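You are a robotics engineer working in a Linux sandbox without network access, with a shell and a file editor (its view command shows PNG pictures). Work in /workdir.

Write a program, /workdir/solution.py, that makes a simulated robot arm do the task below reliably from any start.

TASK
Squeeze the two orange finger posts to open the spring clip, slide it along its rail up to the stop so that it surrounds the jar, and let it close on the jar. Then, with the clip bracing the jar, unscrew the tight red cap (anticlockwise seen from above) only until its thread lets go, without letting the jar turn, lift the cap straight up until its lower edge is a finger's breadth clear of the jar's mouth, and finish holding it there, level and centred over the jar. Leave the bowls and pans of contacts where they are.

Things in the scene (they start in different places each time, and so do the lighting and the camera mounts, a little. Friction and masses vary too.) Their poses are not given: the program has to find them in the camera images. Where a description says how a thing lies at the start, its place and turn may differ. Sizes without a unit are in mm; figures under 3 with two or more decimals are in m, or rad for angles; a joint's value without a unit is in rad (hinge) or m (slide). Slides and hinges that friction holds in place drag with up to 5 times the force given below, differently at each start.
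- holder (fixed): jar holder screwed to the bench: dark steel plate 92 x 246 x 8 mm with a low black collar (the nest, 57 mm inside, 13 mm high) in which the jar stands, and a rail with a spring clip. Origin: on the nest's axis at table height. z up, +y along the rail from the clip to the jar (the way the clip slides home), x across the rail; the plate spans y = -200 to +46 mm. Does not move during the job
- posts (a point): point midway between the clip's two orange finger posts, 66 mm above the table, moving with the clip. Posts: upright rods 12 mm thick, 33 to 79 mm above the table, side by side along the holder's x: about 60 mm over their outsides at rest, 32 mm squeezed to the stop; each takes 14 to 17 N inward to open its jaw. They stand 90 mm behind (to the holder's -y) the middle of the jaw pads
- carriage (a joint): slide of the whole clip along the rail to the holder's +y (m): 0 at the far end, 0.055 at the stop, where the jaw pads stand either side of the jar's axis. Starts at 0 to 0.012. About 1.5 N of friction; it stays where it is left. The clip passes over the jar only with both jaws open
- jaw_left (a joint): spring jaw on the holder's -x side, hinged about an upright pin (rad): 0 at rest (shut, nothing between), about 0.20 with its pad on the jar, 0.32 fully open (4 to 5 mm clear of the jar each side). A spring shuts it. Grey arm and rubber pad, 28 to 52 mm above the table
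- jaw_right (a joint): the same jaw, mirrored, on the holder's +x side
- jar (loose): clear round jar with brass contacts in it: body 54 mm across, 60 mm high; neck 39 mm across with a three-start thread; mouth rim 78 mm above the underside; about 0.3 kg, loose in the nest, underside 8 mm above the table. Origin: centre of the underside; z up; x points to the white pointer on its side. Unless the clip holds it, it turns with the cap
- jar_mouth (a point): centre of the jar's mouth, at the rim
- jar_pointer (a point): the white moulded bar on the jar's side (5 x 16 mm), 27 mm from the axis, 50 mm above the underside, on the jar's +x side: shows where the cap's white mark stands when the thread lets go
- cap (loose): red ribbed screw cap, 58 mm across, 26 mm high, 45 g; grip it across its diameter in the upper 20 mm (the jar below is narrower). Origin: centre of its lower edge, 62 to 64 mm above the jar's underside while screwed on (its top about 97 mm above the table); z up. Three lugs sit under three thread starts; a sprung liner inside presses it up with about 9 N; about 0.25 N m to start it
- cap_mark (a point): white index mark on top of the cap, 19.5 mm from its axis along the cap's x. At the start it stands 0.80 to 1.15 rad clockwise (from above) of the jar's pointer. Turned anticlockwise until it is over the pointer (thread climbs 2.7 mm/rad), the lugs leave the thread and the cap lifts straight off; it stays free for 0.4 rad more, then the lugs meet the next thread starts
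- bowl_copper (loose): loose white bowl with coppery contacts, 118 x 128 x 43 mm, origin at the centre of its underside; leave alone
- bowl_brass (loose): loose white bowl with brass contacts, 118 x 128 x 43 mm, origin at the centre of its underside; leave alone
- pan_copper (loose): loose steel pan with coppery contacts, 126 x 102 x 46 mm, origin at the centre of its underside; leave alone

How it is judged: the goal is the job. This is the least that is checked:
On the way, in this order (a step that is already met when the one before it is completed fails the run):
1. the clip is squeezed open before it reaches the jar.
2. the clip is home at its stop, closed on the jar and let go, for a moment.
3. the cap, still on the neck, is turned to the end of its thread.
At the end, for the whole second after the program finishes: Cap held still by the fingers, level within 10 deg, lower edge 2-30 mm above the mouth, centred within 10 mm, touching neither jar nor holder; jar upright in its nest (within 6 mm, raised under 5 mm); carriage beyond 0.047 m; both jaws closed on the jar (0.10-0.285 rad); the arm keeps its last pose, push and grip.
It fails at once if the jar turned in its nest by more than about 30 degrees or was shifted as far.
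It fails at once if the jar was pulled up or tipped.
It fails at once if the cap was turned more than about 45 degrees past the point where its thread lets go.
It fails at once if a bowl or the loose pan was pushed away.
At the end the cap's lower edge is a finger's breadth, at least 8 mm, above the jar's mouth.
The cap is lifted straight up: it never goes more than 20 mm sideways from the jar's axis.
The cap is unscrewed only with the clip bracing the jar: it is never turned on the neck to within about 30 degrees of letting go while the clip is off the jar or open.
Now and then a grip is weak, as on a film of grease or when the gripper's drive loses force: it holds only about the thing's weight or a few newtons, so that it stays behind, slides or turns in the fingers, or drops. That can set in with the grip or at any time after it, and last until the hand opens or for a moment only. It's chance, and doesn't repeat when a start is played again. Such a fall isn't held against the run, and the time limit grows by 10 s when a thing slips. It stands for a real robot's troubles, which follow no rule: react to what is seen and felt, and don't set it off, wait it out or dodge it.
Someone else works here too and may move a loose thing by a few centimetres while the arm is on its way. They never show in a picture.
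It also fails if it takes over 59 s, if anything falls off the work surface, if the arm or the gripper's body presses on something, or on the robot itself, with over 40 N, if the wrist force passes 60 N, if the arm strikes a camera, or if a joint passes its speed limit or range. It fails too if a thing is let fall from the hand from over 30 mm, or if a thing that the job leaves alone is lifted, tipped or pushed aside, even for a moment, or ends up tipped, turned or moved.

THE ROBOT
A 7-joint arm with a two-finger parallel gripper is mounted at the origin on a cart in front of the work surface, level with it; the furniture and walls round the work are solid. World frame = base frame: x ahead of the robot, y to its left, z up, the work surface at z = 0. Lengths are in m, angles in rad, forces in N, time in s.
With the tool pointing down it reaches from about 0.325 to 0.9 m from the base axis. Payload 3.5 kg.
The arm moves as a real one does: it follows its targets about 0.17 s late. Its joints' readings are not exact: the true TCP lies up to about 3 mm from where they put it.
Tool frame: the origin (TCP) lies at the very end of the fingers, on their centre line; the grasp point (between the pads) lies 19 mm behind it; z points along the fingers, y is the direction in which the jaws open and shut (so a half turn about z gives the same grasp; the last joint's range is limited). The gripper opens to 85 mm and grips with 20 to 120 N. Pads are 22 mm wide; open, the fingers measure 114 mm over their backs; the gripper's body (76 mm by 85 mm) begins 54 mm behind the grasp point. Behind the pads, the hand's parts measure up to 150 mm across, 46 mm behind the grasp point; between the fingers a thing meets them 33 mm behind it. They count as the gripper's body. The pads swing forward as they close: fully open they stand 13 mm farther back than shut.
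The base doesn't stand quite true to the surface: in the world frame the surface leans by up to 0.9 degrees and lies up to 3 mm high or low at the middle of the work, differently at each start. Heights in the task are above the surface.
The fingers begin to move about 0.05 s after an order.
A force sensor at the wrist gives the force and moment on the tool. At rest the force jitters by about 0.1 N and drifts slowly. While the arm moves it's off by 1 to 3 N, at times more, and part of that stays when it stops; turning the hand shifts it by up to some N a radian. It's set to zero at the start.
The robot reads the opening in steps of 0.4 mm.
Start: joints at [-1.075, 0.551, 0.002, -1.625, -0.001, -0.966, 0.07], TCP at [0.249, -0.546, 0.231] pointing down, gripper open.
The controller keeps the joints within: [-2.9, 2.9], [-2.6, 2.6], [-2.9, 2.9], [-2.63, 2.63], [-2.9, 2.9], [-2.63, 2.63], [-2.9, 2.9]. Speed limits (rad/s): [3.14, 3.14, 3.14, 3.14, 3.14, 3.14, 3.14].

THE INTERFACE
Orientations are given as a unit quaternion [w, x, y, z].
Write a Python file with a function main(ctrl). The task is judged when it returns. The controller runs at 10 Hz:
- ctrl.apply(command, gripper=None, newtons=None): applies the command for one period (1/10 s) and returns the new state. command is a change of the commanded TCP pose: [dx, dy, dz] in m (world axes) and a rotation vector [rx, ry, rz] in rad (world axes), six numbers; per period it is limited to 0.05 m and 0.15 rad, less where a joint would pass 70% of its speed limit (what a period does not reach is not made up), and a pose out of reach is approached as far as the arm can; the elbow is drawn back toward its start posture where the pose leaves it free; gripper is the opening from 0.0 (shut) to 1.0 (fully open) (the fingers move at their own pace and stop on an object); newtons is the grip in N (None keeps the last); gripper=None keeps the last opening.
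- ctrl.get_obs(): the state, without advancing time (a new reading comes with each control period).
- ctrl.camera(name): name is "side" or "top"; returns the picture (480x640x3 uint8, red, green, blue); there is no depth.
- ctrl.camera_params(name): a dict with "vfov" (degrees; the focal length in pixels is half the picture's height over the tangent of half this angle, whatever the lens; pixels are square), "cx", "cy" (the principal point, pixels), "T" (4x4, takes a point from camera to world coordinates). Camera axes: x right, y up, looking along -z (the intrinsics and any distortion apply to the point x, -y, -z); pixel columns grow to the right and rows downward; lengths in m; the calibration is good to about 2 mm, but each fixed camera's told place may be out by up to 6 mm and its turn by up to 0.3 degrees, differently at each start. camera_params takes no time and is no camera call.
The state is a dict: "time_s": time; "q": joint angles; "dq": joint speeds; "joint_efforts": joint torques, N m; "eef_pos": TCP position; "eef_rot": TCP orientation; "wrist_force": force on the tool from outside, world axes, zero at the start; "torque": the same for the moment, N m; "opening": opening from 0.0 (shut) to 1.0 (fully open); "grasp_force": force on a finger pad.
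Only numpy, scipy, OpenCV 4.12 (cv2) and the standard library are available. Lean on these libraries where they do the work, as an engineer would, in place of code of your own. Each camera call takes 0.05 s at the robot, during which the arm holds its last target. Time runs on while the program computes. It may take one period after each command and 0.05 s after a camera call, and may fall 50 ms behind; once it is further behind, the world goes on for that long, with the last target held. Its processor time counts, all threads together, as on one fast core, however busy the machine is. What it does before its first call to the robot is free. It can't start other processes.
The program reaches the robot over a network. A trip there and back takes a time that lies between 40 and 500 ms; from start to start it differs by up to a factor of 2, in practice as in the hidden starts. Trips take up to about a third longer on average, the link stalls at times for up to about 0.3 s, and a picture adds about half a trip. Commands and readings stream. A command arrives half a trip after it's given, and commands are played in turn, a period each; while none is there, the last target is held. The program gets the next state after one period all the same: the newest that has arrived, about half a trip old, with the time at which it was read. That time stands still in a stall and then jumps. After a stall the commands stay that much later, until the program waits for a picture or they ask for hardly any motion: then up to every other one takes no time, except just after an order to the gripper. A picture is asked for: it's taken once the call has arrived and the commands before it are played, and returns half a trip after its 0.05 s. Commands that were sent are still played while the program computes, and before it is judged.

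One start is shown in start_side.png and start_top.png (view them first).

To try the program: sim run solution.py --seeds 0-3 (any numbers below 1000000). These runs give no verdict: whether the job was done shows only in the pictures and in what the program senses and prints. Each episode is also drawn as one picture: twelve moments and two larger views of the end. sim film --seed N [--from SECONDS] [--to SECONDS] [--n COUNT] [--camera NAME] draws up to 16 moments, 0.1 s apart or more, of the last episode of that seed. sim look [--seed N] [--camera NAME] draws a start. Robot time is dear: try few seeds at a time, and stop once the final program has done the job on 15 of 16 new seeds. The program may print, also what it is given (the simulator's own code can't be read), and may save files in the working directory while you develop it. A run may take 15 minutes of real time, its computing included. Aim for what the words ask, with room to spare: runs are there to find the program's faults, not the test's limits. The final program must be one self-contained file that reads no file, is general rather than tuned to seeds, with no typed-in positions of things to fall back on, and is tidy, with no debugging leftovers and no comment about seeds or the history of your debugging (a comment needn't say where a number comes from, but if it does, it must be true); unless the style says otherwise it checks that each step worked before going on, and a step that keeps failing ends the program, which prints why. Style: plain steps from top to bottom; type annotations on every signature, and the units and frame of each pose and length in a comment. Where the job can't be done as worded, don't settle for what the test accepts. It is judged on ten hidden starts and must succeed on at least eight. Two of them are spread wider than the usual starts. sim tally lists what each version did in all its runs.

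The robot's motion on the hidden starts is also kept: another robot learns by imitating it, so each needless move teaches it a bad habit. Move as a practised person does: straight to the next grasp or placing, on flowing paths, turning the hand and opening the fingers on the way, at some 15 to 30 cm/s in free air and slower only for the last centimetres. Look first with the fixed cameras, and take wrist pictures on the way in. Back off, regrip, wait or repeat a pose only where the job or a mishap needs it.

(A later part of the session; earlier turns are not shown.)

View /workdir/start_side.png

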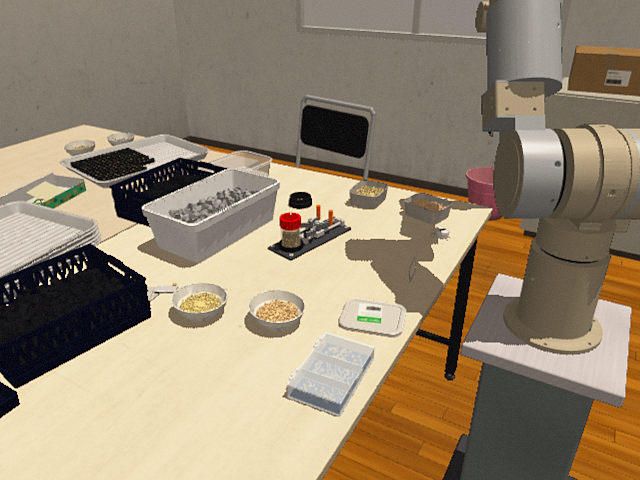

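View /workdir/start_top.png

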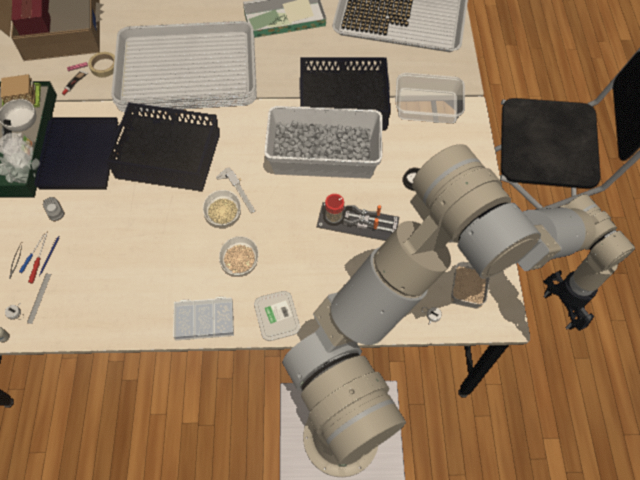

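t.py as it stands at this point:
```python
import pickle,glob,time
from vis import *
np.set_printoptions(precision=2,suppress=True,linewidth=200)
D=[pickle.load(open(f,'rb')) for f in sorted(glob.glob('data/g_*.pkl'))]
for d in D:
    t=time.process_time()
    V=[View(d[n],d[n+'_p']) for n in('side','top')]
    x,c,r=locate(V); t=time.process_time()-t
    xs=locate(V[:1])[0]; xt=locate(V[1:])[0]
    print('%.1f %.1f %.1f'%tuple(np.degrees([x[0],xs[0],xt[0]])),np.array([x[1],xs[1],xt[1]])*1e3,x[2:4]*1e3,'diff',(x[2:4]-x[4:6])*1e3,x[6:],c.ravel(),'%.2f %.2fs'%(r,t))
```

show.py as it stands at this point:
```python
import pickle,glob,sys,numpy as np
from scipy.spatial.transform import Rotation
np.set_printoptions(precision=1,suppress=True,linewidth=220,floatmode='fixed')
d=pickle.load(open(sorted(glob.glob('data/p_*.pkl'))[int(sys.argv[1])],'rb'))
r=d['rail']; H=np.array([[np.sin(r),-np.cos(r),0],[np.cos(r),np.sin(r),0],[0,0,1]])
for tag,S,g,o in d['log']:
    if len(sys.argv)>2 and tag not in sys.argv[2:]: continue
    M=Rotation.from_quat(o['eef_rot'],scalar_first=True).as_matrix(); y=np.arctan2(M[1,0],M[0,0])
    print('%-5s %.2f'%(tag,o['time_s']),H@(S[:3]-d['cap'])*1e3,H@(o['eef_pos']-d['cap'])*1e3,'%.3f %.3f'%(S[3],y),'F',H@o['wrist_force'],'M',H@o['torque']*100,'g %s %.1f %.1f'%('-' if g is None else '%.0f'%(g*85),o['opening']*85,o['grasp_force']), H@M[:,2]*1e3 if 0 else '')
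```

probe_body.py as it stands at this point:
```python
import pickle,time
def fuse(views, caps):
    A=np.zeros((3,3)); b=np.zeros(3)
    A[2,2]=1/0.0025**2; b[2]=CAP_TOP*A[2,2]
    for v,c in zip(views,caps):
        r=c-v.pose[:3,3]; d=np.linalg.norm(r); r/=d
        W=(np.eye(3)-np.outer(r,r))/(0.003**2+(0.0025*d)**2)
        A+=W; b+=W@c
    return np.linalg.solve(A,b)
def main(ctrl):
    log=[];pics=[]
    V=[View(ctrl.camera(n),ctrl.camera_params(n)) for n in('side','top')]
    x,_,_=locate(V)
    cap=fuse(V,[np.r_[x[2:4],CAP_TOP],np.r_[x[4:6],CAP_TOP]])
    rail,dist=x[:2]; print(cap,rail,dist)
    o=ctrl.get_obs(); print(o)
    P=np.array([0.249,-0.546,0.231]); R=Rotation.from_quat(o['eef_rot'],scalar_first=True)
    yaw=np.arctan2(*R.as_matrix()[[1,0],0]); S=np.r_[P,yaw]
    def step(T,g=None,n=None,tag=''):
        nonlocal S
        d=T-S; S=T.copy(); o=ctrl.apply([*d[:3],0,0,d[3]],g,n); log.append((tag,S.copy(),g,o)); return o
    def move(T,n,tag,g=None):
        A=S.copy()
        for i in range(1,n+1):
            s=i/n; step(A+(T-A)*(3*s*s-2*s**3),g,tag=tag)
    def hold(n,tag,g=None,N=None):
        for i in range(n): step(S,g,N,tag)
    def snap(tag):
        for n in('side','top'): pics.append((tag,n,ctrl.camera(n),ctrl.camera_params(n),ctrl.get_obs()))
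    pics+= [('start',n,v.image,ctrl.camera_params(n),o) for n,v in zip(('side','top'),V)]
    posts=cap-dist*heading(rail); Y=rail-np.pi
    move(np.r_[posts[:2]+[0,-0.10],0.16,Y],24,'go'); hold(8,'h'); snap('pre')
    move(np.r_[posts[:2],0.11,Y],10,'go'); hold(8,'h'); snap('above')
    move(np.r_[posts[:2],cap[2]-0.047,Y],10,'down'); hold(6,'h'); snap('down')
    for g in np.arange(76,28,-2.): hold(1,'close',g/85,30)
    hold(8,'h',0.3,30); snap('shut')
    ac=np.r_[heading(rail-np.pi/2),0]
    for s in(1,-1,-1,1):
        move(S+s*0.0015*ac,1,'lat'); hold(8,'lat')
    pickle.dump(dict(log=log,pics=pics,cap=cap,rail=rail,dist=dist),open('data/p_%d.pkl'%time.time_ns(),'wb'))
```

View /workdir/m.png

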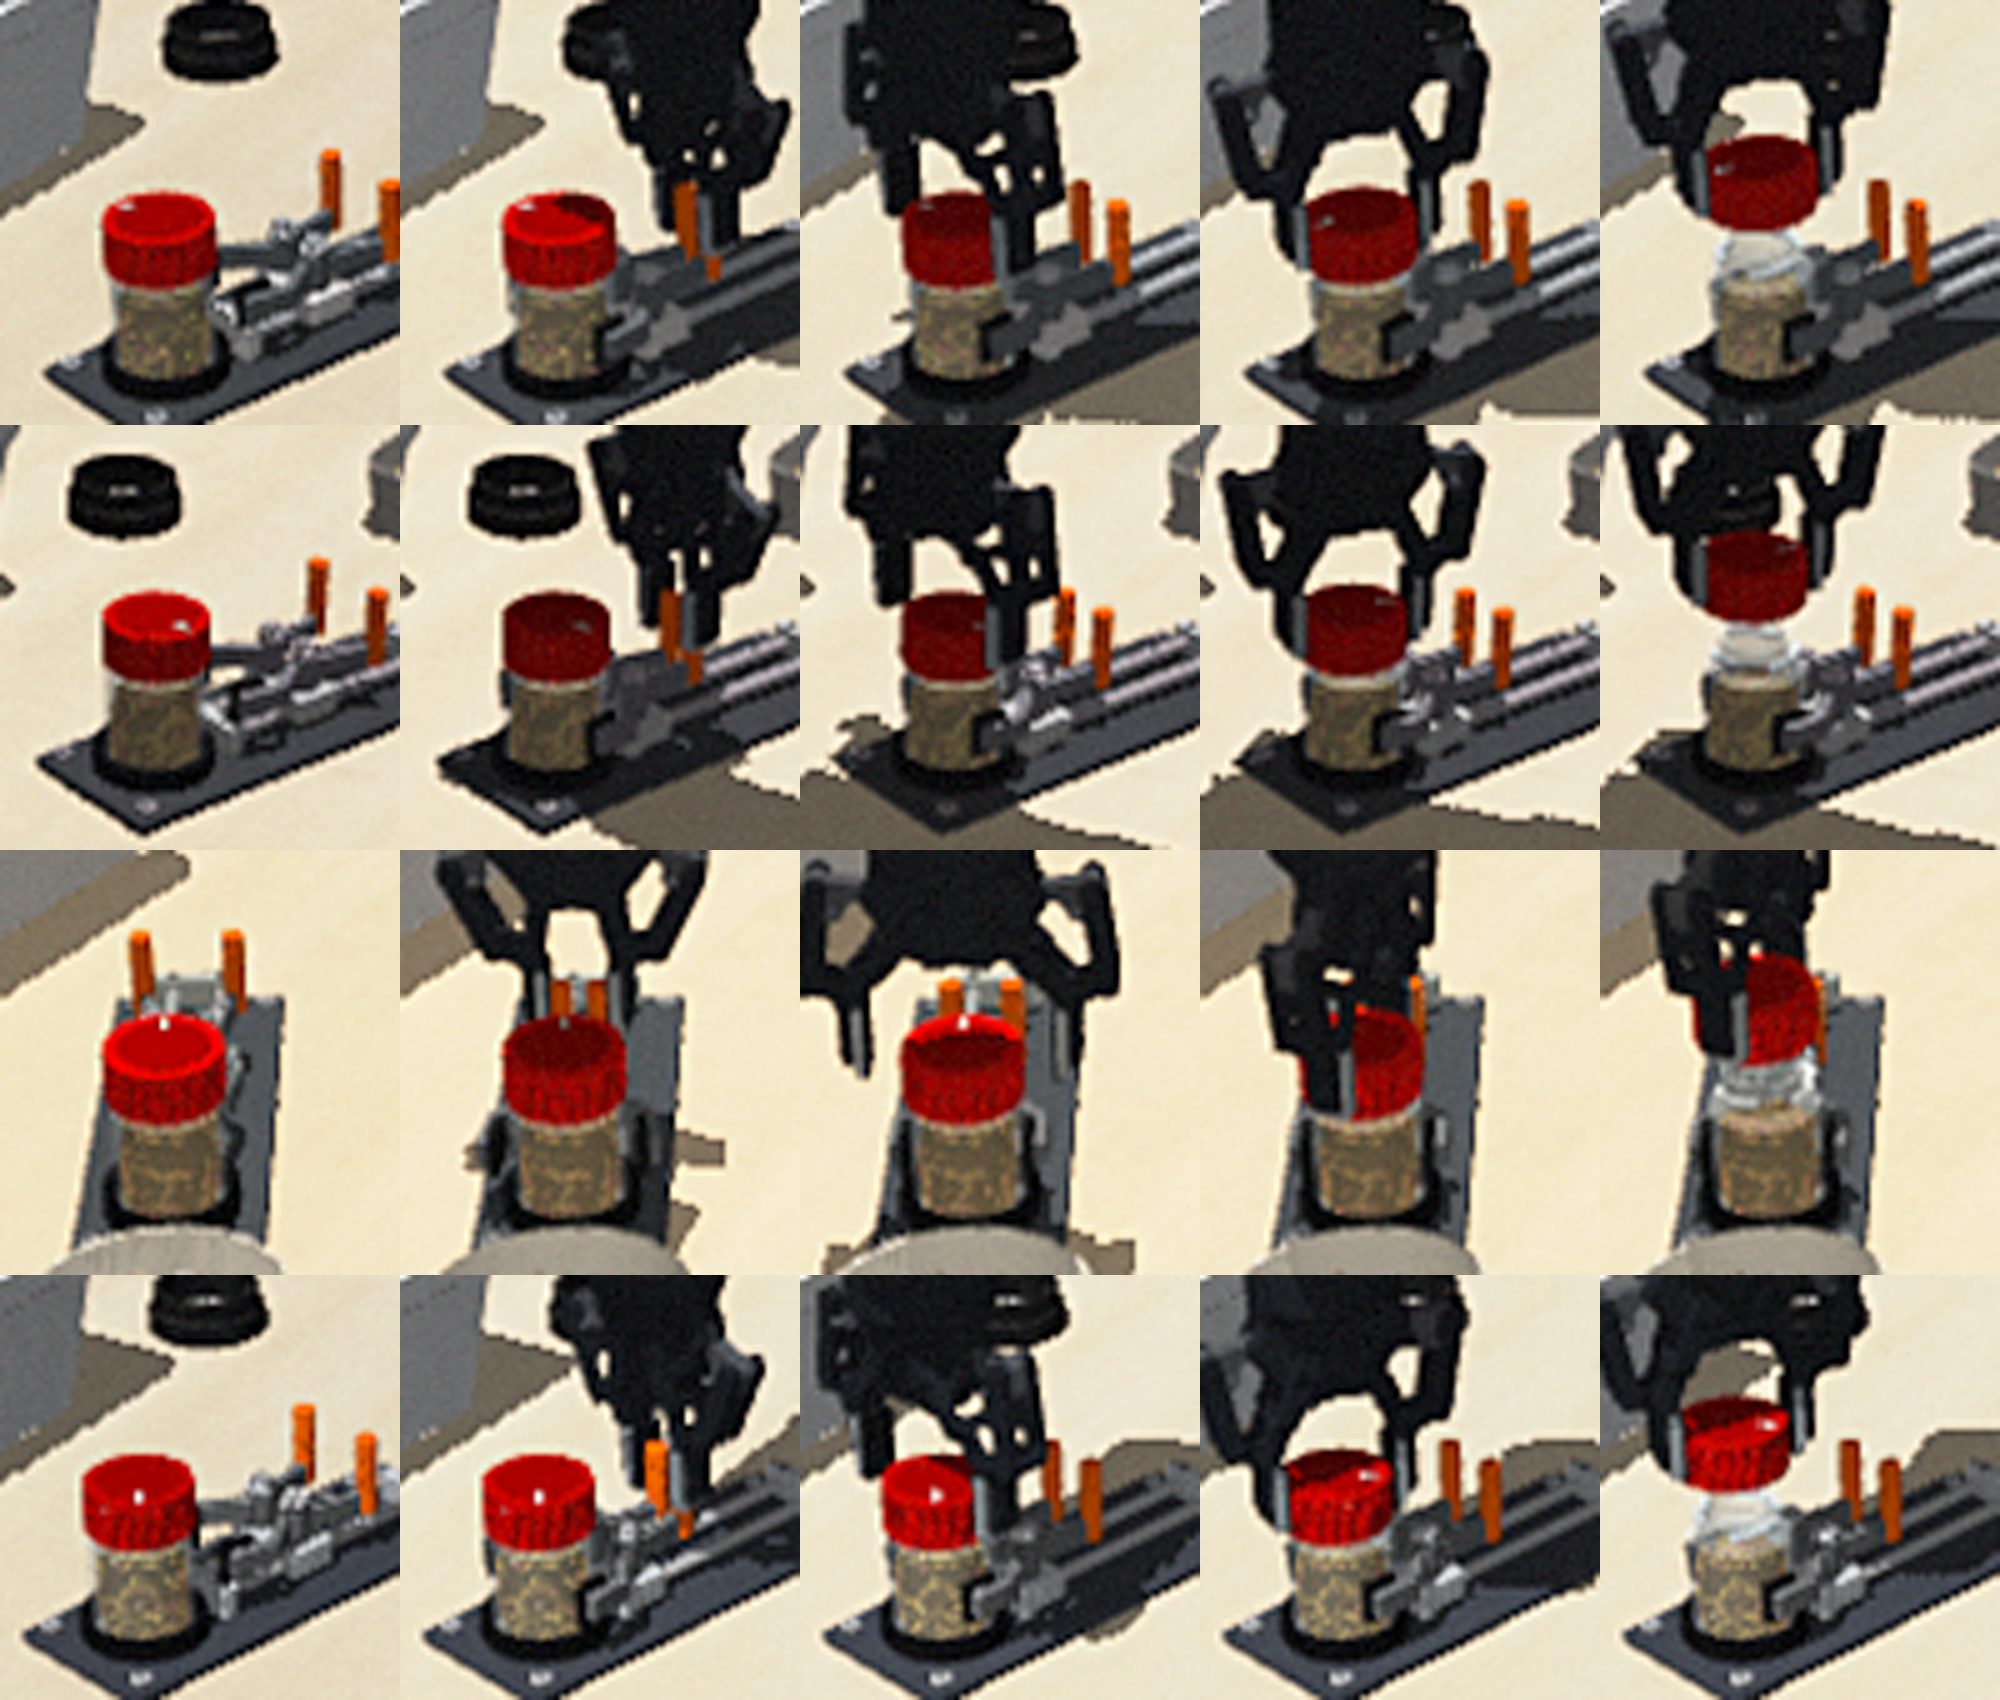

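```bash
cd /workdir; cat > solution.py <<'E'
"""Brace a jar with its spring clip, unscrew the cap and hold it over the mouth.

Units are m, rad, N and s unless a comment says otherwise. Points are in the world
(base) frame. A pose is [x, y, z, yaw] of the TCP with the tool pointing down. Yaws
and other directions on the table run anticlockwise from the world's +x, seen from above.
"""
from dataclasses import dataclass
from typing import Any

import cv2
import numpy as np
from scipy.ndimage import gaussian_filter1d, map_coordinates
from scipy.optimize import least_squares
from scipy.spatial.transform import Rotation

Array = np.ndarray
UP = np.array([0.0, 0.0, 1.0])

# The robot.
PERIOD = 0.1  # s per command
START_POSE = (0.249, -0.546, 0.231, -1.143)  # commanded pose at the start (m, rad; world)
FULL_OPENING = 0.085  # m between the pads
SENSOR_LEVER = 0.185  # m from the wrist sensor down to the pads
GIVE = np.array([5e-5, 5e-5, 2.2e-5])  # m yielded per N and period, along the world's x, y, z
# Blocks that outline one open finger (mm, tool frame): half width along x, then
# (y, distance behind the TCP) of either end, then thickness.
FINGER_BLOCKS = (
    (11, (46, 13), (46, 52), 7),
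    (7, (49, 14), (55, 59), 12),
    (13, (67, 55), (61.5, 105), 13),
    (15, (50, 60), (7, 92), 14),
    (7, (66, 103), (24, 101), 14),
)

# The things.
CAP_RADIUS = 0.029  # m
CAP_HEIGHT = 0.026  # m
CAP_TOP = 0.097  # m above the table while screwed on
MOUTH_RISE = 0.015  # m the cap rises until its lower edge is level with the jar's mouth
THREAD_CLIMB = 0.0027  # m per rad
THREAD_END = (0.80, 1.15)  # rad of turn between which the thread lets go
POST_RADIUS = 0.006  # m
POST_HEIGHT = 0.046  # m
POST_TOP = 0.079  # m above the table
POST_SPREAD = 0.024  # m from the rail's middle to either post's axis, jaws shut
POSTS_HOME = 0.090  # m from the jar's axis back to the posts, clip at its stop

# The plan. Heights are those of the TCP in m above the screwed-on cap's top.
HOVER_HEIGHT = -0.010
POST_GRIP_HEIGHT = -0.049
CAP_GRIP_HEIGHT = -0.024
LOOK_HEIGHT = 0.040
PASS_OPENING = 0.078  # m between the pads, wide enough to pass either side of the cap
POST_GRIP = 40.0  # N
CAP_GRIP = 50.0  # N
THREAD_PULL = 2.5  # N upward while unscrewing, less than the jar weighs
FINAL_RISE = MOUTH_RISE + 0.018  # m the cap rises in all: a finger's breadth clear
TRIES = 4


class Failure(Exception):
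    """The job cannot go on."""


class Mishap(Exception):
    """A step went wrong and may be tried again."""


# ---------------------------------------------------------------- geometry

def heading(angle: float) -> Array:
    """Level unit vector in the direction angle (rad)."""
    return np.array([np.cos(angle), np.sin(angle), 0.0])


RING = np.array([heading(a) for a in np.linspace(0, 2 * np.pi, 32, endpoint=False)])


def cylinder(top: Array, radius: float, height: float) -> Array:
    """Rim points of a cylinder hanging along -z from the centre of its top (m, top's frame)."""
    return np.vstack([top + radius * RING, top + radius * RING - height * UP])


def post_tops(cap: Array, clip: Array) -> Array:
    """Centres of both posts' tops (m, world), given the centre of the cap's top (m, world).

    clip is [direction in which it slides home (rad, world), distance of the posts
    from the jar's axis (m), spread of each post from the rail's middle (m)].
    """
    rail, distance, spread = clip
    middle = cap - distance * heading(rail) + (POST_TOP - CAP_TOP) * UP
    across = spread * heading(rail - np.pi / 2)
    return np.array([middle - across, middle + across])


def hand_parts() -> list[Array]:
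    """Corner points of the convex parts of the fully open hand (m, tool frame)."""
    parts = [np.vstack([0.021 * RING - 0.076 * UP, 0.0385 * RING - 0.135 * UP])]
    for half_width, start, end, thickness in FINGER_BLOCKS:
        along = np.subtract(end, start)
        side = np.array([-along[1], along[0]]) * thickness / 2 / np.linalg.norm(along)
        profile = [start + side, start - side, end + side, end - side]
        block = np.array([[x, y, -back] for x in (-half_width, half_width) for y, back in profile])
        parts += [block / 1000, block * [1, -1, 1] / 1000]
    return parts


def pad_setback(opening: float) -> float:
    """How far the pads' ends stand behind the TCP (m, tool frame) at an opening (m)."""
    link = 0.057  # m, the link on which each pad swings
    return 0.92 * (link - np.sqrt(link**2 - (opening / 2 - 0.005) ** 2))


def tool_yaw(state: dict[str, Any]) -> float:
    """Measured direction of the tool's x axis (rad, world)."""
    x_axis = Rotation.from_quat(state["eef_rot"], scalar_first=True).apply([1, 0, 0])
    return float(np.arctan2(x_axis[1], x_axis[0]))


def wrap(angle: float) -> float:
    """The same angle within -pi to pi (rad)."""
    return (angle + np.pi) % (2 * np.pi) - np.pi


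# ---------------------------------------------------------------- seeing

class Camera:
    """A fixed camera, its latest picture and the correction to its told calibration."""

    def __init__(self, ctrl: Any, name: str) -> None:
        params = ctrl.camera_params(name)
        self.ctrl, self.name = ctrl, name
        self.pose = np.asarray(params["T"])  # camera to world (m)
        self.focal = 240 / np.tan(np.radians(params["vfov"]) / 2)  # px
        self.centre = np.array([params["cx"], params["cy"]])  # px
        self.error = 0.006  # m across the line of sight, one standard deviation
        self.look()

    def look(self) -> None:
        """Take a picture and mark the cap's red and the posts' orange in it."""
        self.image = self.ctrl.camera(self.name)
        red, green, blue = cv2.split(self.image.astype(np.float32))
        self.warmth = (red - green) / (red + 15)
        self.paint = np.clip((self.warmth - 0.17) / 0.26, 0, 1)  # red or orange
        self.red = (self.warmth > 0.35) & (green - blue < 0.28 * (red - green))

    def project(self, points: Array) -> Array:
        """Pixels (column, row) of points (m, world)."""
        local = (points - self.pose[:3, 3]) @ self.pose[:3, :3]
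        return self.centre + self.focal * local[..., :2] * [1, -1] / -local[..., 2:]

    def ray(self, pixel: Array) -> Array:
        """Unit line of sight (world) through a pixel."""
        u, v = (pixel - self.centre) / self.focal
        return self.pose[:3, :3] @ [u, -v, -1] / np.sqrt(u * u + v * v + 1)

    def sample(self, layer: Array, points: Array) -> Array:
        """Values of a layer of the picture where points (m, world) appear."""
        columns, rows = np.moveaxis(self.project(points), -1, 0)
        return map_coordinates(layer, [rows, columns], order=1)

    def calibrate(self, state: dict[str, Any], error: float) -> None:
        """Shift the calibration so that the open hand appears where the arm says it is.

        error is what then remains at the holder (m). Nothing changes if the hand is hidden.
        """
        zoom, search = 4, 8  # subdivisions of a pixel; px searched each way
        turn = Rotation.from_quat(state["eef_rot"], scalar_first=True)
        wrist, *parts = [self.project(turn.apply(part) + state["eef_pos"])
                         for part in [cylinder(-0.135 * UP, 0.042, 0.1), *hand_parts()]]
        corner = np.vstack(parts).min(axis=0).astype(int) - 5
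        size = np.vstack(parts).max(axis=0).astype(int) + 5 - corner
        hand = silhouette([(part - corner + 0.5) * zoom - 0.5 for part in parts], size[::-1] * zoom)
        hidden = silhouette([(wrist - corner + 0.5) * zoom - 0.5], hand.shape)
        compared = cv2.dilate(hand, np.ones((8 * zoom + 1,) * 2)) * (1 - hidden)

        patch = cv2.getRectSubPix(self.image[..., 0], tuple(size + 2 * search),
                                  tuple(corner + (size - 1) / 2), patchType=cv2.CV_32F)
        black, light = np.percentile(patch, [8, 65])
        patch = cv2.resize(patch, None, fx=zoom, fy=zoom)
        dark = np.clip(2 * (light - patch) / (light - black + 1) - 0.5, 0, 1).astype(np.float32)
        _, score, _, place = cv2.minMaxLoc(
            cv2.matchTemplate(dark, hand, cv2.TM_CCOEFF_NORMED, mask=compared))
        if 0.55 < score <= 1:
            self.centre = self.centre + np.array(place) / zoom - search
            self.error = error


def silhouette(outlines: list[Array], shape: Any) -> Array:
    """Picture of the given shape: 1 inside the convex hull of any outline (px), else 0."""
    picture = np.zeros(shape, np.float32)
    for outline in outlines:
        cv2.fillConvexPoly(picture, cv2.convexHull(outline.round().astype(np.int32)), 1)
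    return picture


def outside(pixels: Array, outline: Array) -> Array:
    """Signed distance (px) of each pixel from the convex hull of an outline (px)."""
    normals = RING[:, :2].T
    return (pixels @ normals - (outline @ normals).max(axis=0)).max(axis=1)


def find_cap(camera: Camera) -> Array | None:
    """Centre of the cap's top (m, world), taken to be at CAP_TOP; None unless seen whole."""
    mask = cv2.morphologyEx(camera.red.astype(np.uint8), cv2.MORPH_CLOSE, np.ones((3, 3)))
    mask = cv2.morphologyEx(mask, cv2.MORPH_OPEN, np.ones((5, 5)))
    _, _, stats, centroids = cv2.connectedComponentsWithStats(mask)
    eye = camera.pose[:3, 3]
    best, best_misfit = None, 0.25
    for area, centroid in zip(stats[1:, cv2.CC_STAT_AREA], centroids[1:]):
        ray = camera.ray(centroid)
        top = eye + ray * (CAP_TOP - CAP_HEIGHT / 2 - eye[2]) / ray[2] + CAP_HEIGHT / 2 * UP
        if top[0] < 0.3 or np.hypot(top[0], top[1]) > 0.9:
            continue  # not on the table within reach
        outline = camera.project(cylinder(top, CAP_RADIUS, CAP_HEIGHT)).astype(np.float32)
        misfit = abs(area / cv2.contourArea(cv2.convexHull(outline)) - 1)
        if misfit < best_misfit:
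            best, best_misfit = top, misfit
    return best


def find_clip(cameras: list[Camera], guesses: Array) -> tuple[Array, dict[Camera, Array]]:
    """Fit the outlines of cap and posts to the pictures, starting from the best guess.

    Returns the clip (as for post_tops; so are the guesses) and, for each camera
    that sees the whole cap, the pixel of the centre of its top.
    """
    seen = [(camera, cap) for camera in cameras if (cap := find_cap(camera)) is not None]
    if not seen:
        raise Failure("no camera sees the cap")

    # A post is orange below its top and not above it.
    offsets = np.array([post_tops(np.zeros(3), guess) for guess in guesses])
    levels = np.array([0.005, -0.003, -0.008, -0.014, -0.020])[:, None] * UP  # m from a post's top
    orange = np.array([camera.sample(camera.paint * ~camera.red, cap + offsets[:, :, None] + levels)
                       for camera, cap in seen])
    scores = orange[..., 1:].mean(axis=-1) - 0.5 * orange[..., 0]
    best = scores.sum(axis=(0, 2)).argmax()
    shown = scores[:, best] > 0.45
    if not shown.any(axis=0).all():
        raise Failure("the clip's two posts are not in sight")

    patches = []
    for (camera, cap), posts_shown in zip(seen, shown):
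        parts = [cylinder(cap, CAP_RADIUS, CAP_HEIGHT)]
        parts += [cylinder(top, POST_RADIUS, 0.018) for top in post_tops(cap, guesses[best])[posts_shown]]
        near = silhouette([camera.project(part) for part in parts], camera.paint.shape)
        rows, columns = np.nonzero(cv2.dilate(near, np.ones((7, 7))))
        patches.append((camera, np.column_stack([columns, rows]), camera.paint[rows, columns]))

    def misfit(unknowns: Array) -> Array:
        """unknowns: the clip, then per camera the cap's x, y (m, world) and the colour's bleed (px)."""
        errors = []
        for (camera, pixels, paint), (x, y, bleed) in zip(patches, unknowns[3:].reshape(-1, 3)):
            cap = np.array([x, y, CAP_TOP])
            parts = [cylinder(cap, CAP_RADIUS, CAP_HEIGHT)]
            parts += [cylinder(top, POST_RADIUS, POST_HEIGHT) for top in post_tops(cap, unknowns[:3])]
            distance = np.min([outside(pixels, camera.project(part)) for part in parts], axis=0)
            errors.append(0.5 - 0.5 * np.tanh((distance - bleed) / 0.7) - paint)
        return np.concatenate(errors)

    first = np.concatenate([guesses[best], *([cap[0], cap[1], 0.0] for _, cap in seen)])
    fit = least_squares(misfit, first, x_scale=[0.01, 0.002, 0.002] + [0.002, 0.002, 0.5] * len(seen),
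                        loss="soft_l1", f_scale=0.3, ftol=1e-4, max_nfev=15).x
    return fit[:3], {camera: camera.project(np.array([x, y, CAP_TOP]))
                     for (camera, _), (x, y, _) in zip(seen, fit[3:].reshape(-1, 3))}


def find_mark(cameras: list[Camera]) -> float:
    """Direction of the cap's white mark from the cap's axis (rad, world)."""
    angles = np.linspace(-np.pi, np.pi, 180, endpoint=False)
    spokes = np.array([[radius * heading(a) for radius in (0.016, 0.0185, 0.021)] for a in angles])
    warmth = [camera.sample(camera.warmth, cap + spokes).mean(axis=1)
              for camera in cameras if (cap := find_cap(camera)) is not None]
    if not warmth:
        raise Failure("no camera sees the cap")
    return float(angles[gaussian_filter1d(np.sum(warmth, axis=0), 4, mode="wrap").argmin()])


def find_rise(camera: Camera, cap: Array) -> float:
    """How far (m) the cap stands above cap, its top's centre when screwed on (m, world).

    Works with the fingers on it: the outline is raised until it holds the most red.
    """
    rows, columns = np.nonzero(camera.red)
    pixels = np.column_stack([columns, rows])
    pixels = pixels[np.linalg.norm(pixels - camera.project(cap), axis=1) < 45]
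    rises = np.arange(-0.006, 0.050, 0.0005)
    outlines = [camera.project(cylinder(cap + rise * UP, CAP_RADIUS, CAP_HEIGHT)) for rise in rises]
    held = np.array([np.clip(0.5 - outside(pixels, outline), 0, 1).sum() for outline in outlines])
    if held.max() < 50:
        raise Failure("the cap is no longer over the jar")
    return float(rises[held > 0.98 * held.max()].mean())


@dataclass
class Scene:
    """What is known of the holder and the jar."""

    clip: Array  # as for post_tops
    cap_pixels: dict[Camera, Array]  # px, centre of the screwed-on cap's top
    mark: float  # rad, world: direction of the cap's mark at the start
    felt_rail: Array | None = None  # m, world: a point felt to lie over the rail's middle

    def cap(self) -> Array:
        """Centre of the screwed-on cap's top (m, world) that best fits all that is known."""
        clues = [(np.outer(UP, UP) / 0.003**2, CAP_TOP * UP)]  # (weight in 1/m^2, point)
        for camera, pixel in self.cap_pixels.items():
            ray = camera.ray(pixel)
            clues.append(((np.eye(3) - np.outer(ray, ray)) / camera.error**2, camera.pose[:3, 3]))
        if self.felt_rail is not None:
            across = heading(self.clip[0] - np.pi / 2)
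            clues.append((np.outer(across, across) / 0.0008**2, self.felt_rail))
        return np.linalg.solve(sum(weight for weight, _ in clues),
                               sum(weight @ point for weight, point in clues))

    def pose(self, back: float, height: float) -> Array:
        """Pose astride the rail, back (m) from the jar's axis, height (m) above the cap's top."""
        cap, rail = self.cap(), self.clip[0]
        bearing = np.arctan2(cap[1], cap[0])
        last_joint = (bearing - rail + 0.45) % np.pi - 0.45  # rad, leaves room to unscrew
        return np.append(cap - back * heading(rail) + height * UP, bearing - last_joint)


# ---------------------------------------------------------------- moving and feeling

def ease(duration: float, ramp: float) -> Array:
    """Share of a move done after each period, speeding up and slowing down over ramp (s)."""
    count = max(2, round(duration / PERIOD))
    times = (np.arange(count) + 0.5) * PERIOD
    speeds = np.sin(np.pi / 2 * np.minimum(1, np.minimum(times, times[::-1]) / ramp)) ** 1.5
    return np.cumsum(speeds) / speeds.sum()


class Arm:
    """Keeps the commanded pose and the latest readings."""

    def __init__(self, ctrl: Any) -> None:
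        self.ctrl = ctrl
        self.pose = np.array(START_POSE)  # commanded (m, rad; world)
        self.opening = FULL_OPENING  # commanded (m)
        self.state = ctrl.get_obs()
        self.zero = np.zeros(3)  # N, world: what is read when nothing is touched

    @property
    def position(self) -> Array:
        """Measured TCP (m, world)."""
        return np.asarray(self.state["eef_pos"])

    @property
    def width(self) -> float:
        """Measured opening (m)."""
        return self.state["opening"] * FULL_OPENING

    @property
    def force(self) -> Array:
        """Force on the fingers (N, world); sideways from the moment, which drifts less."""
        moment = self.state["torque"]
        raw = [-moment[1] / SENSOR_LEVER, moment[0] / SENSOR_LEVER, self.state["wrist_force"][2]]
        return raw - self.zero

    def holds(self, narrowest: float, widest: float, grip: float) -> bool:
        """Whether the pads press with most of grip (N) on a thing between two widths (m)."""
        return narrowest < self.width < widest and self.state["grasp_force"] > 0.6 * grip

    def step(self, shift: Any = (0.0, 0.0, 0.0), turn: float = 0.0,
             opening: float | None = None, grip: float | None = None) -> None:
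        """One period: shift (m, world), turn (rad about world z), set opening (m) and grip (N)."""
        self.pose = self.pose + [*shift, turn]
        if opening is not None:
            self.opening = opening
        self.state = self.ctrl.apply([*shift, 0.0, 0.0, turn], newtons=grip,
                                     gripper=None if opening is None else opening / FULL_OPENING)

    def move(self, goal: Array, speed: float, drop: float = 0.0, guarded: bool = True) -> None:
        """Glide to a pose at up to speed (m/s), curving down into it from drop (m) above."""
        bend = (self.pose + goal) / 2 if drop == 0 else goal + [0, 0, drop, 0]
        shares = np.linspace(0, 1, 50)[:, None]
        path = (1 - shares) ** 2 * self.pose + 2 * shares * (1 - shares) * bend + shares**2 * goal
        paces = np.diff(path, axis=0) / [speed, speed, speed, 1.0]  # s; turning at up to 1 rad/s
        times = np.append(0, np.cumsum(np.linalg.norm(paces, axis=1) + 1e-9))
        ramp = min(0.6, 0.2 + times[-1] / 3)
        for share in ease(times[-1] + ramp, ramp):
            change = [np.interp(share * times[-1], times, column) for column in path.T] - self.pose
            self.step(change[:3], change[3])
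            if guarded and np.linalg.norm(self.force) > 20:
                raise Mishap("the hand met something on its way")

    def close_on(self, width: float, squeezed: float, grip: float) -> None:
        """Close with grip (N) on a thing width (m) wide until it is squeezed (m) wide.

        The hand gives way to what it feels and rises as the pads swing forward.
        """
        pace = 0.006  # m of opening per period
        for _ in range(25):
            if self.width > 0.072 and self.state["grasp_force"] < 0.1:
                self.zero = self.zero + 0.6 * self.force
            opening = max(self.opening - pace, squeezed - 0.008)
            before, after = np.clip([self.opening - pace, opening - pace], squeezed, width + 0.003)
            self.step(GIVE * self.force + (pad_setback(before) - pad_setback(after)) * UP,
                      opening=opening, grip=grip)
            if self.holds(squeezed - 0.004, squeezed + 0.004, grip):
                return
        raise Mishap(f"no firm grip: opening {1000 * self.width:.0f} mm")

    def let_go(self, opening: float) -> None:
        """Take the push off the hand while opening the fingers to opening (m)."""
        unload = self.position - self.pose[:3]
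        unload *= min(1.0, 0.006 / (np.linalg.norm(unload) + 1e-9))
        count = max(3, round((opening - self.opening) / 0.012))
        for index, width in enumerate(np.linspace(self.opening, opening, count + 1)[1:]):
            self.step(unload if index == 0 else np.zeros(3), opening=width)


# ---------------------------------------------------------------- the steps

def survey(arm: Arm, side: Camera, top: Camera) -> Scene:
    """Find the clip, the cap and its mark in the first pictures."""
    top.calibrate(arm.ctrl.get_obs(), error=0.0025)
    guesses = np.array([[rail, distance, POST_SPREAD] for rail in np.radians(np.arange(360))
                        for distance in (0.132, 0.137, 0.142, 0.147)])  # rad, m, m
    clip, cap_pixels = find_clip([side, top], guesses)
    return Scene(clip, cap_pixels, find_mark([side, top]))


def reach_over_posts(arm: Arm, scene: Scene, side: Camera) -> None:
    """Swing in over the posts and check the side camera against the hand there."""
    arm.move(scene.pose(scene.clip[1], HOVER_HEIGHT), speed=0.28, drop=0.08)
    arm.step()
    side.look()
    side.calibrate(arm.ctrl.get_obs(), error=0.0012)


def slide_clip_home(arm: Arm, scene: Scene) -> None:
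    """Squeeze the posts and push the open clip along its rail until the stop is felt."""
    along = heading(scene.clip[0])
    arm.move(scene.pose(scene.clip[1], POST_GRIP_HEIGHT), speed=0.12)
    arm.close_on(2 * (scene.clip[2] + POST_RADIUS), 0.029, POST_GRIP)

    home = scene.pose(POSTS_HOME, POST_GRIP_HEIGHT)[:3]
    travel = (home - arm.pose[:3]) @ along + 0.005  # m, ending with a push on the stop
    strides = np.diff(ease(0.4 + travel / 0.06, 0.4), prepend=0) * travel
    for stride in [*strides, *[0.0007] * 16]:
        before, read_at = arm.position, arm.state["time_s"]
        give = GIVE * arm.force
        arm.step(give + (stride - give @ along) * along)
        if not arm.holds(0.025, 0.034, POST_GRIP):
            raise Mishap("the posts slipped from the grip")
        push = -arm.force @ along  # N
        short = (home - arm.position) @ along  # m
        still = (arm.position - before) @ along < 0.004 * (arm.state["time_s"] - read_at)
        if push > 11 and still and short < 0.005:
            scene.felt_rail = arm.position
            return
        if push > 28:
            raise Mishap("the clip is blocked short of its stop")
    raise Mishap("the clip's stop was not felt")


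def brace_jar(arm: Arm, scene: Scene, side: Camera) -> None:
    """Bring the clip home and let it close on the jar; after a mishap find the posts again."""
    for _ in range(TRIES):
        try:
            slide_clip_home(arm, scene)
            arm.let_go(PASS_OPENING)
            return
        except Mishap as mishap:
            print(f"clip: {mishap}")
        arm.let_go(FULL_OPENING)
        arm.move(np.append(arm.pose[:2], scene.pose(0, LOOK_HEIGHT)[2:]), speed=0.2, guarded=False)
        arm.step()
        side.look()
        guesses = np.array([[scene.clip[0], distance, spread]
                            for distance in np.arange(POSTS_HOME - 0.003, 0.150, 0.003)
                            for spread in np.linspace(0.012, POST_SPREAD, 5)])  # rad, m, m
        scene.clip[1:] = find_clip([side], guesses)[0][1:]
        arm.move(scene.pose(scene.clip[1], HOVER_HEIGHT), speed=0.2, guarded=False)
    raise Failure("the clip could not be brought home")


def check_cap_grip(arm: Arm) -> None:
    """Raise a Mishap unless the fingers hold the cap firmly."""
    if not arm.holds(0.053, 0.061, CAP_GRIP):
        raise Mishap("the grip on the cap gave way")


def unscrew(arm: Arm, turned: float) -> None:
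    """Turn the cap, already turned (rad) on the neck, to the end of its thread.

    The hand pulls up gently. When the lugs leave the thread, the liner turns that
    pull into a push; the turn ends there, or else where every thread has ended.
    """
    start = arm.pose[3]
    end = start + max(THREAD_END[1] + 0.05 - turned, 0.25)  # rad, world
    speed, pulling = 0.0, False  # rad/s
    arm.step(0.0006 * UP)
    for _ in range(60):
        yaw = arm.pose[3] + wrap(tool_yaw(arm.state) - arm.pose[3])  # measured
        near_end = turned + yaw - start > THREAD_END[0] - 0.15
        pulling = pulling or arm.force[2] < 1.2 - THREAD_PULL
        if pulling and near_end and arm.force[2] > 2.7 - THREAD_PULL:
            end = min(end, max(arm.pose[3], yaw + 0.12))
        if arm.pose[3] > end - 1e-6:
            return
        speed = min(speed + 0.2, 0.45 if near_end else 0.7)
        turn = np.clip(min(end, yaw + 0.25) - arm.pose[3], 0, speed * PERIOD)
        arm.step(GIVE * (arm.force + THREAD_PULL * UP) + THREAD_CLIMB * turn * UP, turn)
        check_cap_grip(arm)
        if abs(arm.state["torque"][2]) > 0.9:
            raise Mishap("the cap jams")
    raise Mishap("the hand does not follow the turn")


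def lift(arm: Arm, height: float) -> bool:
    """Raise the TCP to height (m, world z); False if the thread still holds the cap.

    The command may lead the hand only a little until the cap is seen to follow,
    which limits the pull on the jar.
    """
    start = arm.position[2]
    for _ in range(50):
        risen = max(arm.position[2] - start - 0.0008, 0.0)
        limit = arm.position[2] + 0.002 + 2 * risen
        remaining = height - arm.pose[2]
        rise = min(0.005, max(0.55 * remaining, min(remaining, 0.0008)), max(limit - arm.pose[2], 0.0))
        arm.step(GIVE * arm.force * [1, 1, 0] * (risen < 0.008) + rise * UP)
        check_cap_grip(arm)
        if arm.force[2] < -7:
            break
        if arm.position[2] > height - 0.002:
            return True
    arm.step((arm.position[2] - arm.pose[2]) * UP)
    return False


def take_cap_off(arm: Arm, scene: Scene, side: Camera) -> None:
    """Grip, unscrew and lift the cap; after a mishap look at it and grip it afresh."""
    cap = scene.cap()
    turned, rise = 0.0, 0.0  # rad and m that the cap has come from where it was screwed on
    for _ in range(TRIES):
        try:
            arm.move(scene.pose(0, CAP_GRIP_HEIGHT + rise), speed=0.18)
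            arm.close_on(2 * CAP_RADIUS, 0.057, CAP_GRIP)
            height = arm.position[2] + FINAL_RISE - rise  # m, world z
            may_be_free = turned > THREAD_END[0] - 0.15
            if not (may_be_free and lift(arm, height)):
                unscrew(arm, turned)
                if not lift(arm, height):
                    raise Mishap("the thread still holds the cap")
            side.look()
            rise = find_rise(side, cap)
            arm.step()
            check_cap_grip(arm)
            if abs(rise - FINAL_RISE) < 0.006:
                print(f"done: the cap is held {1000 * (rise - MOUTH_RISE):.0f} mm above the mouth")
                return
            raise Mishap("the cap slid in the fingers")
        except Mishap as mishap:
            print(f"cap: {mishap}")

        side.look()
        over_neck = find_rise(side, cap) - (MOUTH_RISE - 0.004)  # m to lower it back over the neck
        if over_neck > 0:
            arm.move(arm.pose - [0, 0, over_neck, 0], speed=0.05, guarded=False)
            arm.step()
        arm.let_go(PASS_OPENING)
        arm.move(scene.pose(0, LOOK_HEIGHT), speed=0.2, guarded=False)
        arm.step()
        side.look()
        rise = max(find_rise(side, cap), 0.0)
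        turned = wrap(find_mark([side]) - scene.mark)
        if turned > THREAD_END[1] + 0.45:
            raise Failure("the cap has turned too far to go on safely")
    raise Failure("the cap could not be taken off")


def main(ctrl: Any) -> None:
    """Do the job, or stop and print why it cannot be done."""
    side, top = Camera(ctrl, "side"), Camera(ctrl, "top")
    arm = Arm(ctrl)
    try:
        scene = survey(arm, side, top)
        reach_over_posts(arm, scene, side)
        brace_jar(arm, scene, side)
        take_cap_off(arm, scene, side)
    except (Failure, Mishap) as reason:
        print(f"stopped: {reason}")
E
cat > t.py <<'E'
import pickle,glob,time
import solution as S
from solution import *
np.set_printoptions(precision=2,suppress=True,linewidth=200)
class C:
    def __init__(s,im,p,o): s.im,s.p,s.o=im,p,o
    def camera(s,n): return s.im[n]
    def camera_params(s,n): return s.p[n]
    def get_obs(s): return s.o
if __name__=='__main__':
  for f in sorted(glob.glob('data/g_*.pkl')):
    d=pickle.load(open(f,'rb')); c=C(d,{n:d[n+'_p'] for n in('side','top')},d['obs'])
    t=time.process_time(); s,tp=Camera(c,'side'),Camera(c,'top'); sc=survey(Arm(c),s,tp); t=time.process_time()-t
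    print(sc.clip*[57.3,1e3,1e3],sc.cap()*1e3,len(sc.cap_pixels),tp.error,'mark %.2f %.2f %.2f'%(sc.mark,find_mark([s]),find_mark([tp])),'rise %.1f'%(find_rise(s,find_cap(s))*1e3),'%.2fs'%t)
  for f in sorted(glob.glob('data/p_*.pkl'))[2:6]:
    d=pickle.load(open(f,'rb')); P={(t,n):(im,p,o) for t,n,im,p,o in d['pics']}
    im,p,o=P['above','side']; c=C({'side':im},{'side':p},o); s=Camera(c,'side'); s.calibrate(o,1)
    r=[]
    for t in('start','cap','turned','end'):
        c.im['side']=P[t,'side'][0]; s.look(); r.append(find_rise(s,d['cap'])*1e3)
    print(np.array(r),(P['end','side'][2]['eef_pos'][2]-d['cap'][2])*1e3+23.2)
E
OMP_NUM_THREADS=1 python3 t.py
cat > harness.py <<'E'

import pickle as _pk, time as _t, sys as _sys
_main = main
class _Spy:
    def __init__(s, c): s.c=c; s.log=[]; s.pics=[]; s.S=np.array(START_POSE); s.g=None
    def camera_params(s,n): return s.c.camera_params(n)
    def get_obs(s): return s.c.get_obs()
    def camera(s,n):
        im=s.c.camera(n); im=_fault_image(n,im); s.pics.append((_sys._getframe(2).f_code.co_name,n,im,s.c.camera_params(n),s.c.get_obs())); return im
    def apply(s,cmd,gripper=None,newtons=None):
        f=_sys._getframe(2); tag=f.f_code.co_name
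        s.S=s.S+[*cmd[:3],cmd[5]]
        cmd,g,n=_fault(s,tag,list(cmd),gripper,newtons)
        o=s.c.apply(cmd,gripper=g,newtons=n); s.log.append((tag[:7],s.S,gripper,o)); return o
def _fault(s,tag,cmd,g,n): return cmd,g,n
def _fault_image(n,im): return im
_survey=survey; _K={}
def survey(a,side,top):
    sc=_K['sc']=_survey(a,side,top); _K['c0']=sc.cap(); _K['cams']=(side,top); return sc
_rop=reach_over_posts
def reach_over_posts(a,sc,side):
    _rop(a,sc,side); _K['c1']=sc.cap()
def main(ctrl):
    s=_Spy(ctrl)
    try: _main(s)
    finally:
        sc=_K['sc']; r=sc.clip[0]; H=np.array([heading(r-np.pi/2),heading(r),UP]); c=sc.cap()
        np.set_printoptions(precision=1,suppress=True)
        print('cap',c*1e3,'rail %.0f'%np.degrees(r),'first',H@(_K['c0']-c)*1e3,'second',H@(_K['c1']-c)*1e3,'cams',[(k.name,k.error) for k in sc.cap_pixels], 'end',H@(s.log[-1][3]['eef_pos']-c)*1e3)
        _pk.dump(dict(log=s.log,pics=s.pics,cap=c,rail=r,mark=sc.mark,centre=_K['cams'][0].centre),open('data/p_%d.pkl'%_t.time_ns(),'wb'))
E
```

```text
[118.7  139.06  23.9 ] [582.91 194.82  97.37] 2 0.0025 mark -1.01 -1.01 -0.98 rise 0.8 0.16s
[ 70.18 132.28  23.89] [614.8   86.12  96.27] 2 0.0025 mark -0.10 -0.10 -0.10 rise 0.3 0.18s
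[ 73.38 137.45  23.23] [627.92  80.53  95.87] 2 0.0025 mark 2.13 2.16 2.09 rise 0.3 0.18s
[ 71.4  137.79  24.24] [597.89   5.85  98.11] 2 0.0025 mark 2.90 2.93 2.90 rise 0.3 0.14s
[ 65.83 137.19  24.3 ] [612.64  93.03  97.14] 2 0.0025 mark 1.92 1.92 1.92 rise 0.5 0.16s
[ 80.14 138.13  23.69] [533.59  81.69  97.11] 2 0.0025 mark -3.11 -3.07 3.11 rise 0.3 0.15s
[ 77.77 142.73  23.98] [562.44  72.78  98.01] 2 0.0025 mark -2.02 -1.99 -2.23 rise 0.3 0.13s
[ 67.03 140.44  24.54] [592.17 124.42  97.45] 2 0.0025 mark 0.42 0.35 0.52 rise 0.5 0.16s
[ 83.77 140.99  24.07] [503.01  56.38  98.86] 2 0.0025 mark -1.88 -1.88 -1.88 rise 0.3 0.17s
[102.33 144.38  23.55] [499.24  12.73  95.06] 2 0.0025 mark 1.64 1.64 1.64 rise 0.3 0.19s
[ 57.19 136.2   23.55] [673.2  -61.38  95.99] 2 0.0025 mark 0.56 0.63 0.52 rise 0.3 0.17s
[ 43.12 135.8   23.59] [658.01 -11.31  97.03] 2 0.0025 mark 2.27 2.27 2.27 rise 0.0 0.15s
[ 52.36 142.24  24.01] [642.22  50.43  97.22] 2 0.0025 mark 2.30 2.30 2.23 rise 0.3 0.18s
[ 87.53 142.4   23.79] [601.09 177.93  97.78] 2 0.0025 mark 2.30 2.30 2.34 rise 0.5 0.14s
[-0.25  0.75  2.5  32.5 ] 33.67259815300092
[ 0.5  0.5  4.5 36. ] 33.518690876352345
[-0.25 -0.25  3.   32.25] 33.588341346855955
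[-0.25  0.25  3.   33.5 ] 33.694196498365194
```

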